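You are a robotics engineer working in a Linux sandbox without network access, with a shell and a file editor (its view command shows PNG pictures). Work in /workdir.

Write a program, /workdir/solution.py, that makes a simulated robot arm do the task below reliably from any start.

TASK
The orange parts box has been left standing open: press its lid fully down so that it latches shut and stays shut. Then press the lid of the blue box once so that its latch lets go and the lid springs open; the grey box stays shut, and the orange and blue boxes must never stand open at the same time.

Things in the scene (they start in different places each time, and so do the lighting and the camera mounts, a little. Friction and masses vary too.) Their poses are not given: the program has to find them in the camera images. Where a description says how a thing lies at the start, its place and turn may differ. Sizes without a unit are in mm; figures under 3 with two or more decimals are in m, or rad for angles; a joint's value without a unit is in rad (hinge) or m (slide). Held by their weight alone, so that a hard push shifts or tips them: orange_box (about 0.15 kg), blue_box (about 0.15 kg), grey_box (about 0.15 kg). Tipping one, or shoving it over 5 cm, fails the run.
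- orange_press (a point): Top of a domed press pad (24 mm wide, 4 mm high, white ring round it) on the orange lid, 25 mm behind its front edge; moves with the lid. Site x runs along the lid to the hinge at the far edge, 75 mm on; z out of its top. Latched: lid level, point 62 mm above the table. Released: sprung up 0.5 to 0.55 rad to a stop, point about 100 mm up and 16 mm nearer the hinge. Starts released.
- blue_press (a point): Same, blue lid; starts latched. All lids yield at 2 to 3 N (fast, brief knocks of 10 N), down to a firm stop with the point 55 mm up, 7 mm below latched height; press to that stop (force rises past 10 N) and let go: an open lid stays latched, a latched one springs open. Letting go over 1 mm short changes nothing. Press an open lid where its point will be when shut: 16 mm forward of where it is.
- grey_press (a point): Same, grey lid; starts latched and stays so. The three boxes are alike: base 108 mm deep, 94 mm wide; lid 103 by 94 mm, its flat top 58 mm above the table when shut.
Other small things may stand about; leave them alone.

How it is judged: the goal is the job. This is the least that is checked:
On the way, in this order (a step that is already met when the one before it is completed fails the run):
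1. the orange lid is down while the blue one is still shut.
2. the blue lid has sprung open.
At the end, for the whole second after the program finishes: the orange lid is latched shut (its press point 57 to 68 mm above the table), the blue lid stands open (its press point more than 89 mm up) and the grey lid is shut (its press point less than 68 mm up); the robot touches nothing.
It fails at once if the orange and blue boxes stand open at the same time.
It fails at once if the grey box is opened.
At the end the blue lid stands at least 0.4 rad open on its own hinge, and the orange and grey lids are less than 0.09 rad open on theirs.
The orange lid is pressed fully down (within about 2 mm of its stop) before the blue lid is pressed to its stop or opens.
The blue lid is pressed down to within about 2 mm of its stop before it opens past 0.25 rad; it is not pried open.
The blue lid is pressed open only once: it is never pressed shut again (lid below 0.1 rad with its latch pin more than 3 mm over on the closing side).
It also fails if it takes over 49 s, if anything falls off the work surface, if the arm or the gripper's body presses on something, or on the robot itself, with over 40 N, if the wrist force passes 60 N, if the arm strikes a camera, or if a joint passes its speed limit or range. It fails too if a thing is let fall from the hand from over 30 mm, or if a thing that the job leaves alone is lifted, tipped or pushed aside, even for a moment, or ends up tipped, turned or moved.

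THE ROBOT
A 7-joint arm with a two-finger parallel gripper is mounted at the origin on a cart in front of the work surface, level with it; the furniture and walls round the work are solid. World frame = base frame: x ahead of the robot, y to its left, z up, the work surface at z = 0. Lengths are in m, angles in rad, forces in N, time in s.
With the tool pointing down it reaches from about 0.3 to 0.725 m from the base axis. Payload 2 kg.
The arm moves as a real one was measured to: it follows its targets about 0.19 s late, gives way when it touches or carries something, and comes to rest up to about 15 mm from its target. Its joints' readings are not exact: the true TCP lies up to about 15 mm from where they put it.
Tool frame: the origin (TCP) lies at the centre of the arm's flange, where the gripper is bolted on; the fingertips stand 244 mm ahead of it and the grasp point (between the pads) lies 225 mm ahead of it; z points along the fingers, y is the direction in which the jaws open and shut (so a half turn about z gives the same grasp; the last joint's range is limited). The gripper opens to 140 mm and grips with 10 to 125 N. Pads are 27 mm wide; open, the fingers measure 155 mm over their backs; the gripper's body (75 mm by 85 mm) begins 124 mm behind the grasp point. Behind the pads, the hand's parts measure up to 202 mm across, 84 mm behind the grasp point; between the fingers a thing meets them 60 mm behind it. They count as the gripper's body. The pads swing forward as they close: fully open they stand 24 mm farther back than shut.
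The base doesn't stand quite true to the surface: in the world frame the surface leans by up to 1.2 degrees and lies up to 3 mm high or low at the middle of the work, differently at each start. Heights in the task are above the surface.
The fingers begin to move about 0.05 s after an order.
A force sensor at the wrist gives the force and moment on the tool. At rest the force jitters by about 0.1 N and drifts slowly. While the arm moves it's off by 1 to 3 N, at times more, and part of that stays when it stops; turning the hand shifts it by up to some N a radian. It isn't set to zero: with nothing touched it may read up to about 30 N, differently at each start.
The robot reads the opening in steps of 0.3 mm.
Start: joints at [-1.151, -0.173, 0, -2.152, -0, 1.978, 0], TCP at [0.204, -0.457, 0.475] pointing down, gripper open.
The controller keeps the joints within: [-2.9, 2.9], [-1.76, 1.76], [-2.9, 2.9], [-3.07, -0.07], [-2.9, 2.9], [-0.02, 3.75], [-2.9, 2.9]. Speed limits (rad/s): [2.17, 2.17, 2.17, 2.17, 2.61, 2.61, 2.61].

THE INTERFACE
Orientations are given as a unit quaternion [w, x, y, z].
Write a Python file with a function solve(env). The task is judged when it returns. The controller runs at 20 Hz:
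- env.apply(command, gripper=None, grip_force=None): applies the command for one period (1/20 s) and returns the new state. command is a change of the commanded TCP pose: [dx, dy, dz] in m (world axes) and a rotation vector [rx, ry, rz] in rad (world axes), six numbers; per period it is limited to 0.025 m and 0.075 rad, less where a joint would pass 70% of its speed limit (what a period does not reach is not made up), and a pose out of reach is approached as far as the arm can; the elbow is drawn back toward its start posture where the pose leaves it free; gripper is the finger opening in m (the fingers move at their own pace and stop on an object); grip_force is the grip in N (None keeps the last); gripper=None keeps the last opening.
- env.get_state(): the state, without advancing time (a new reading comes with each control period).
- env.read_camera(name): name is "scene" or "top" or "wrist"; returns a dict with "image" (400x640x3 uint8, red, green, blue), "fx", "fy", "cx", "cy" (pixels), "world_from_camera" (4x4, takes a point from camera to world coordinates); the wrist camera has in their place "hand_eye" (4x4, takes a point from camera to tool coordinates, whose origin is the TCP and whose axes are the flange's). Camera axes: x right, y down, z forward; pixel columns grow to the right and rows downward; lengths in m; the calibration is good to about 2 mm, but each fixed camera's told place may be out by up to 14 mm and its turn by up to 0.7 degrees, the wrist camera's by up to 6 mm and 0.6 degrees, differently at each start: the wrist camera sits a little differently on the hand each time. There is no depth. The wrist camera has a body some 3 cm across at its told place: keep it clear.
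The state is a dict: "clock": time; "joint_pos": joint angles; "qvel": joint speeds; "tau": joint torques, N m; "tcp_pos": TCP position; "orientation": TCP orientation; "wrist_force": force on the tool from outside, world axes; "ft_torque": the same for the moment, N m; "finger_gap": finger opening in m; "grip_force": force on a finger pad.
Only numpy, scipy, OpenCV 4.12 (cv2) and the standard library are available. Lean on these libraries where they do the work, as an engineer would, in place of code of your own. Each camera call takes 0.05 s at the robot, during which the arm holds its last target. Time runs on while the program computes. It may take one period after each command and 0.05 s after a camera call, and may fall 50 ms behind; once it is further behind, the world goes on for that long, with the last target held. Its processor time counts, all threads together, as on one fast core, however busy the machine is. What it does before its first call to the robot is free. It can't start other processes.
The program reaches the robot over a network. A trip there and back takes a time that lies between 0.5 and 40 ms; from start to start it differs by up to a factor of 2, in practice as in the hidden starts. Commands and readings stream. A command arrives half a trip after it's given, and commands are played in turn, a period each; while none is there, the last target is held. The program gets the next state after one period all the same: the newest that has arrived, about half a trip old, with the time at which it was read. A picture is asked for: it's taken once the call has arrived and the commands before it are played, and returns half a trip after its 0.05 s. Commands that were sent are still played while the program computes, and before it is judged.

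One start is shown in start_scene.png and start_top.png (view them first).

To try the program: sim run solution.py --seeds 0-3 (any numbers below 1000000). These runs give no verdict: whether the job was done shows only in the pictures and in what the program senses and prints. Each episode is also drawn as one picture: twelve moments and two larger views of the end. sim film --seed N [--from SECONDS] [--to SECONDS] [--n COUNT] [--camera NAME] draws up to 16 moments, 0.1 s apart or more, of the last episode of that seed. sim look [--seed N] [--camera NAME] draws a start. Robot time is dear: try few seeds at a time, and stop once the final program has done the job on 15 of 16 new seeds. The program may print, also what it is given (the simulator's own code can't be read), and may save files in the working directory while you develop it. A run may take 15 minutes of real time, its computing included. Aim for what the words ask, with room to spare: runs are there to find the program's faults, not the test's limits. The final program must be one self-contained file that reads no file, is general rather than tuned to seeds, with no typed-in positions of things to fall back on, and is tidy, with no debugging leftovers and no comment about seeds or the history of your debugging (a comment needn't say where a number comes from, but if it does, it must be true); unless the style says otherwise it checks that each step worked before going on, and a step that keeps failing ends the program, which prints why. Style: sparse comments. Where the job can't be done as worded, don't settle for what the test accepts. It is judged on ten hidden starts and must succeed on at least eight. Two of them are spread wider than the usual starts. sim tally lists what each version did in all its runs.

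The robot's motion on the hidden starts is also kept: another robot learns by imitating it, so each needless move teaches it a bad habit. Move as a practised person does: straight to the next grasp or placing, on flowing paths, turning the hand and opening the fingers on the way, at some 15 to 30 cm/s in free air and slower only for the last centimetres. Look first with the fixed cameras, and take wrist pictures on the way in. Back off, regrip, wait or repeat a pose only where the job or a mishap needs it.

View /workdir/start_scene.png

View /workdir/start_top.png

```bash
cd /workdir; ls -la; sim --help; sim run --help; sim look --help; sim film --help; python3 -V; nproc
```

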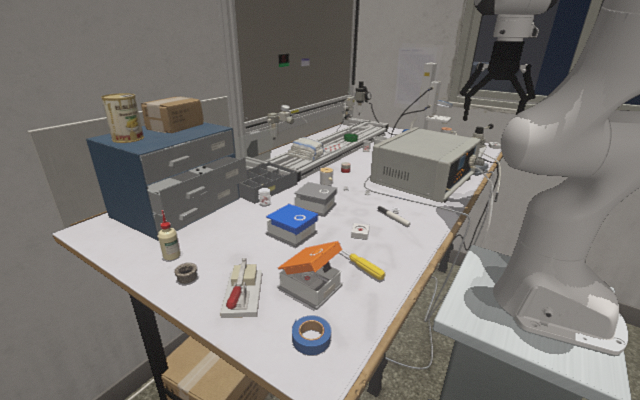

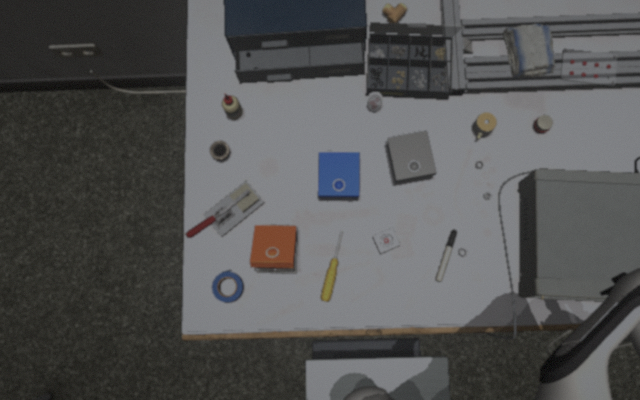

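```text
total 748
drwxr-xr-x  3 agent agent   4096 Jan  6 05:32 .
drwxr-xr-x 23 root  root    4096 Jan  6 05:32 ..
drwxr-xr-x  2 agent agent   4096 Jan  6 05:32 pics
-rw-r--r--  1 agent agent 387800 Jan  1  1970 start_scene.png
-rw-r--r--  1 agent agent 360528 Jan  1  1970 start_top.png
usage: sim [-h] {run,look,film,tally} ...

positional arguments:
  {run,look,film,tally}

options:
  -h, --help            show this help message and exit
usage: sim run [-h] [--seeds SEEDS] [--film] program

positional arguments:
  program

options:
  -h, --help     show this help message and exit
  --seeds SEEDS
  --film
usage: sim look [-h] [--seed SEED] [--camera CAMERA]

options:
  -h, --help       show this help message and exit
  --seed SEED
  --camera CAMERA
usage: sim film [-h] [--seed SEED] [--from START] [--to STOP] [--n N]
                [--camera CAMERA]

options:
  -h, --help       show this help message and exit
  --seed SEED
  --from START
  --to STOP
  --n N
  --camera CAMERA
Python 3.13.15
4
```

```bash
cd /workdir; for s in 1 2 3 4 5 6; do sim look --seed $s --camera top; done; sim look --seed 1 --camera wrist; sim look --seed 1; ls pics; sim tally
```

```text
picture: /workdir/pics/look_1.png
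picture: /workdir/pics/look_2.png
picture: /workdir/pics/look_3.png
picture: /workdir/pics/look_4.png
picture: /workdir/pics/look_5.png
picture: /workdir/pics/look_6.png
picture: /workdir/pics/look_7.png
picture: /workdir/pics/look_8.png
look_1.png
look_2.png
look_3.png
look_4.png
look_5.png
look_6.png
look_7.png
look_8.png
no runs yet
```

```bash
cd /workdir; python3 -c "
import cv2,numpy as np
ims=[cv2.imread(f'pics/look_{i}.png') for i in range(1,9)]
print([i.shape for i in ims])
ims=[cv2.resize(i,(640,400)) for i in ims]
cv2.imwrite('m.png',np.vstack([np.hstack(ims[i:i+2]) for i in range(0,8,2)]))"
```

View /workdir/m.png

```text
[(400, 640, 3), (400, 640, 3), (400, 640, 3), (400, 640, 3), (400, 640, 3), (400, 640, 3), (400, 640, 3), (400, 640, 3)]
```

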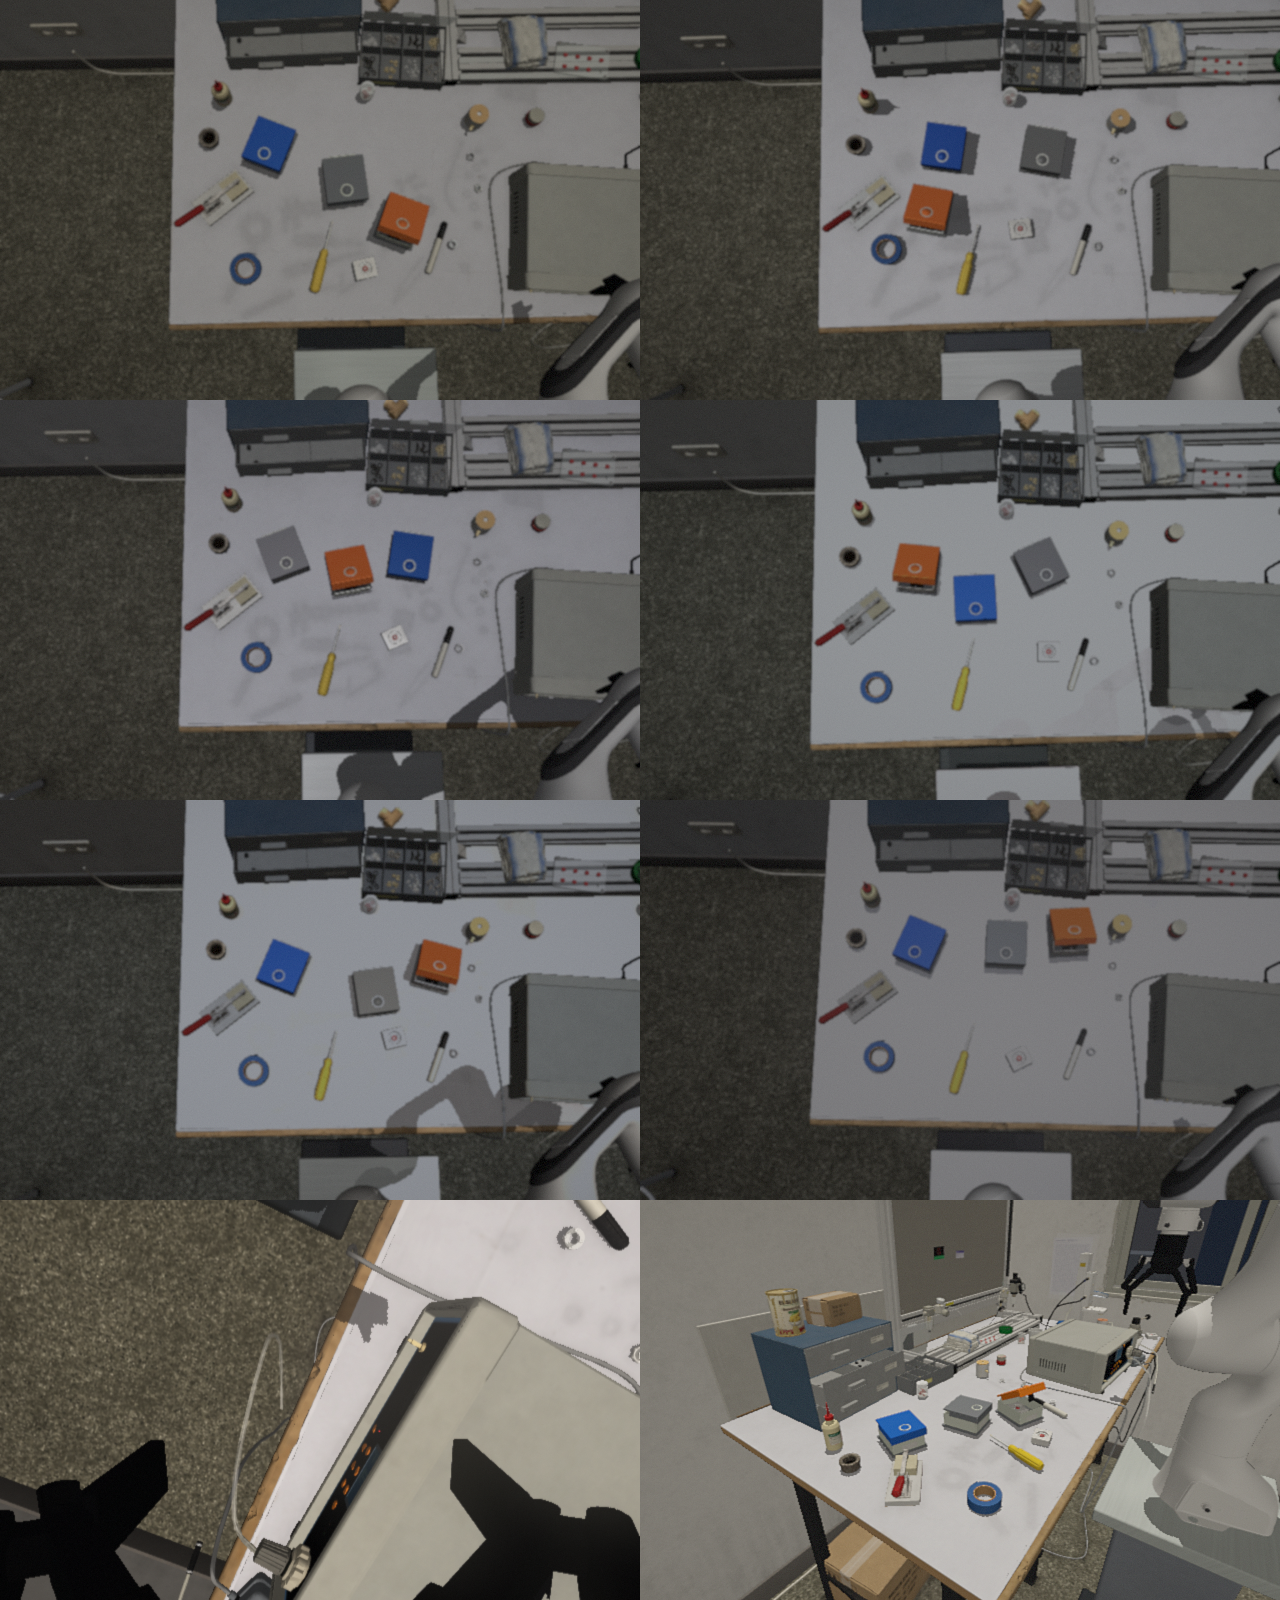

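```bash
cd /workdir; mkdir -p d; cat > probe.py <<'E'
import pickle,time,numpy as np
def solve(env):
    np.set_printoptions(precision=4,suppress=True)
    d={n:env.read_camera(n) for n in('top','scene','wrist')}
    d['s']=env.get_state()
    for n in d: print(n,{k:v for k,v in d[n].items() if k!='image'})
    pickle.dump(d,open(f'/workdir/d/p{time.time_ns()}.pkl','wb'))
E
sim run probe.py --seeds 1-2; ls d
```

```text
seed 1: ran (1.48 s)
  peaks (forces smoothed over 0.04 s; joint_speed as a share of its limit): {'wrist_N': 0.05, 'joint_speed': 0.0}
  printed:
    top {'fx': 612.138968297591, 'fy': 612.138968297591, 'cx': 325.691259094034, 'cy': 199.67546512938634, 'world_from_camera': array([[-0.0188, -0.9901,  0.1393,  0.2821],
           [-0.9998,  0.0186, -0.0025,  0.1027],
           [-0.0001, -0.1393, -0.9902,  1.4059],
           [ 0.    ,  0.    ,  0.    ,  1.    ]])}
    scene {'fx': 343.7635023075987, 'fy': 343.7635023075987, 'cx': 319.19346393514456, 'cy': 198.66143954941518, 'world_from_camera': array([[-0.8143, -0.2784,  0.5093,  0.0878],
           [-0.5804,  0.38  , -0.7202,  0.7136],
           [ 0.007 , -0.8821, -0.4711,  0.4997],
           [ 0.    ,  0.    ,  0.    ,  1.    ]])}
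    wrist {'fx': 426.7270172321601, 'fy': 426.7270172321601, 'cx': 324.5400089026649, 'cy': 204.25890411189738, 'hand_eye': array([[-0.0002,  0.9768,  0.214 , -0.0715],
           [-1.    , -0.0002, -0.0003, -0.0046],
           [-0.0003, -0.214 ,  0.9768,  0.0204],
           [ 0.    ,  0.    ,  0.    ,  1.    ]])}
    s {'clock': 0.1833, 'joint_pos': array([-1.151 , -0.1741,  0.0001, -2.1509,  0.    ,  1.9786, -0.    ]), 'qvel': array([ 0.0003,  0.0004,  0.0015, -0.0004, -0.0003,  0.0017,  0.0006]), 'tau': array([  0.3882, -25.0418,   0.2892,  23.6994,   0.671 ,   2.5026,
            -0.0644]), 'tcp_pos': array([ 0.2039, -0.4566,  0.4758]), 'orientation': array([ 0.0005,  0.839 , -0.5442,  0.0007]), 'wrist_force': array([  2.1412, -13.2128,  -5.927 ]), 'ft_torque': array([0.0273, 0.0036, 0.0052]), 'grip_force': 0.0, 'finger_gap': 0.139988}
seed 2: ran (1.48 s)
  peaks (forces smoothed over 0.04 s; joint_speed as a share of its limit): {'wrist_N': 0.05, 'joint_speed': 0.0}
  printed:
    top {'fx': 612.138968297591, 'fy': 612.138968297591, 'cx': 325.691259094034, 'cy': 199.67546512938634, 'world_from_camera': array([[-0.0302, -0.9828,  0.182 ,  0.247 ],
           [-0.9993,  0.0341,  0.0182,  0.0698],
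           [-0.024 , -0.1813, -0.9831,  1.4386],
           [ 0.    ,  0.    ,  0.    ,  1.    ]])}
    scene {'fx': 343.7635023075987, 'fy': 343.7635023075987, 'cx': 319.19346393514456, 'cy': 198.66143954941518, 'world_from_camera': array([[-0.8236, -0.2629,  0.5026,  0.0509],
           [-0.567 ,  0.4001, -0.72  ,  0.6915],
           [-0.0118, -0.878 , -0.4786,  0.5057],
           [ 0.    ,  0.    ,  0.    ,  1.    ]])}
    wrist {'fx': 426.7270172321601, 'fy': 426.7270172321601, 'cx': 324.5400089026649, 'cy': 204.25890411189738, 'hand_eye': array([[-0.0002,  0.9768,  0.214 , -0.0715],
           [-1.    , -0.0002, -0.0003, -0.0046],
           [-0.0003, -0.214 ,  0.9768,  0.0204],
           [ 0.    ,  0.    ,  0.    ,  1.    ]])}
    s {'clock': 0.1833, 'joint_pos': array([-1.151 , -0.1741,  0.0002, -2.1509, -0.    ,  1.9786, -0.    ]), 'qvel': array([-0.0016,  0.001 ,  0.0014,  0.0024,  0.0009, -0.0031,  0.0012]), 'tau': array([ -0.245 , -24.8015,  -0.4797,  23.7279,   0.6448,   2.4869,
            -0.0514]), 'tcp_pos': array([ 0.2039, -0.4566,  0.4758]), 'orientation': array([ 0.0005,  0.839 , -0.5442,  0.0007]), 'wrist_force': array([ -0.6693,  -5.2025, -19.9714]), 'ft_torque': array([ 0.1494, -0.2862,  0.0708]), 'grip_force': 0.0, 'finger_gap': 0.139988}
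2 run
p1799213580321554910.pkl
p1799213580352459592.pkl
```

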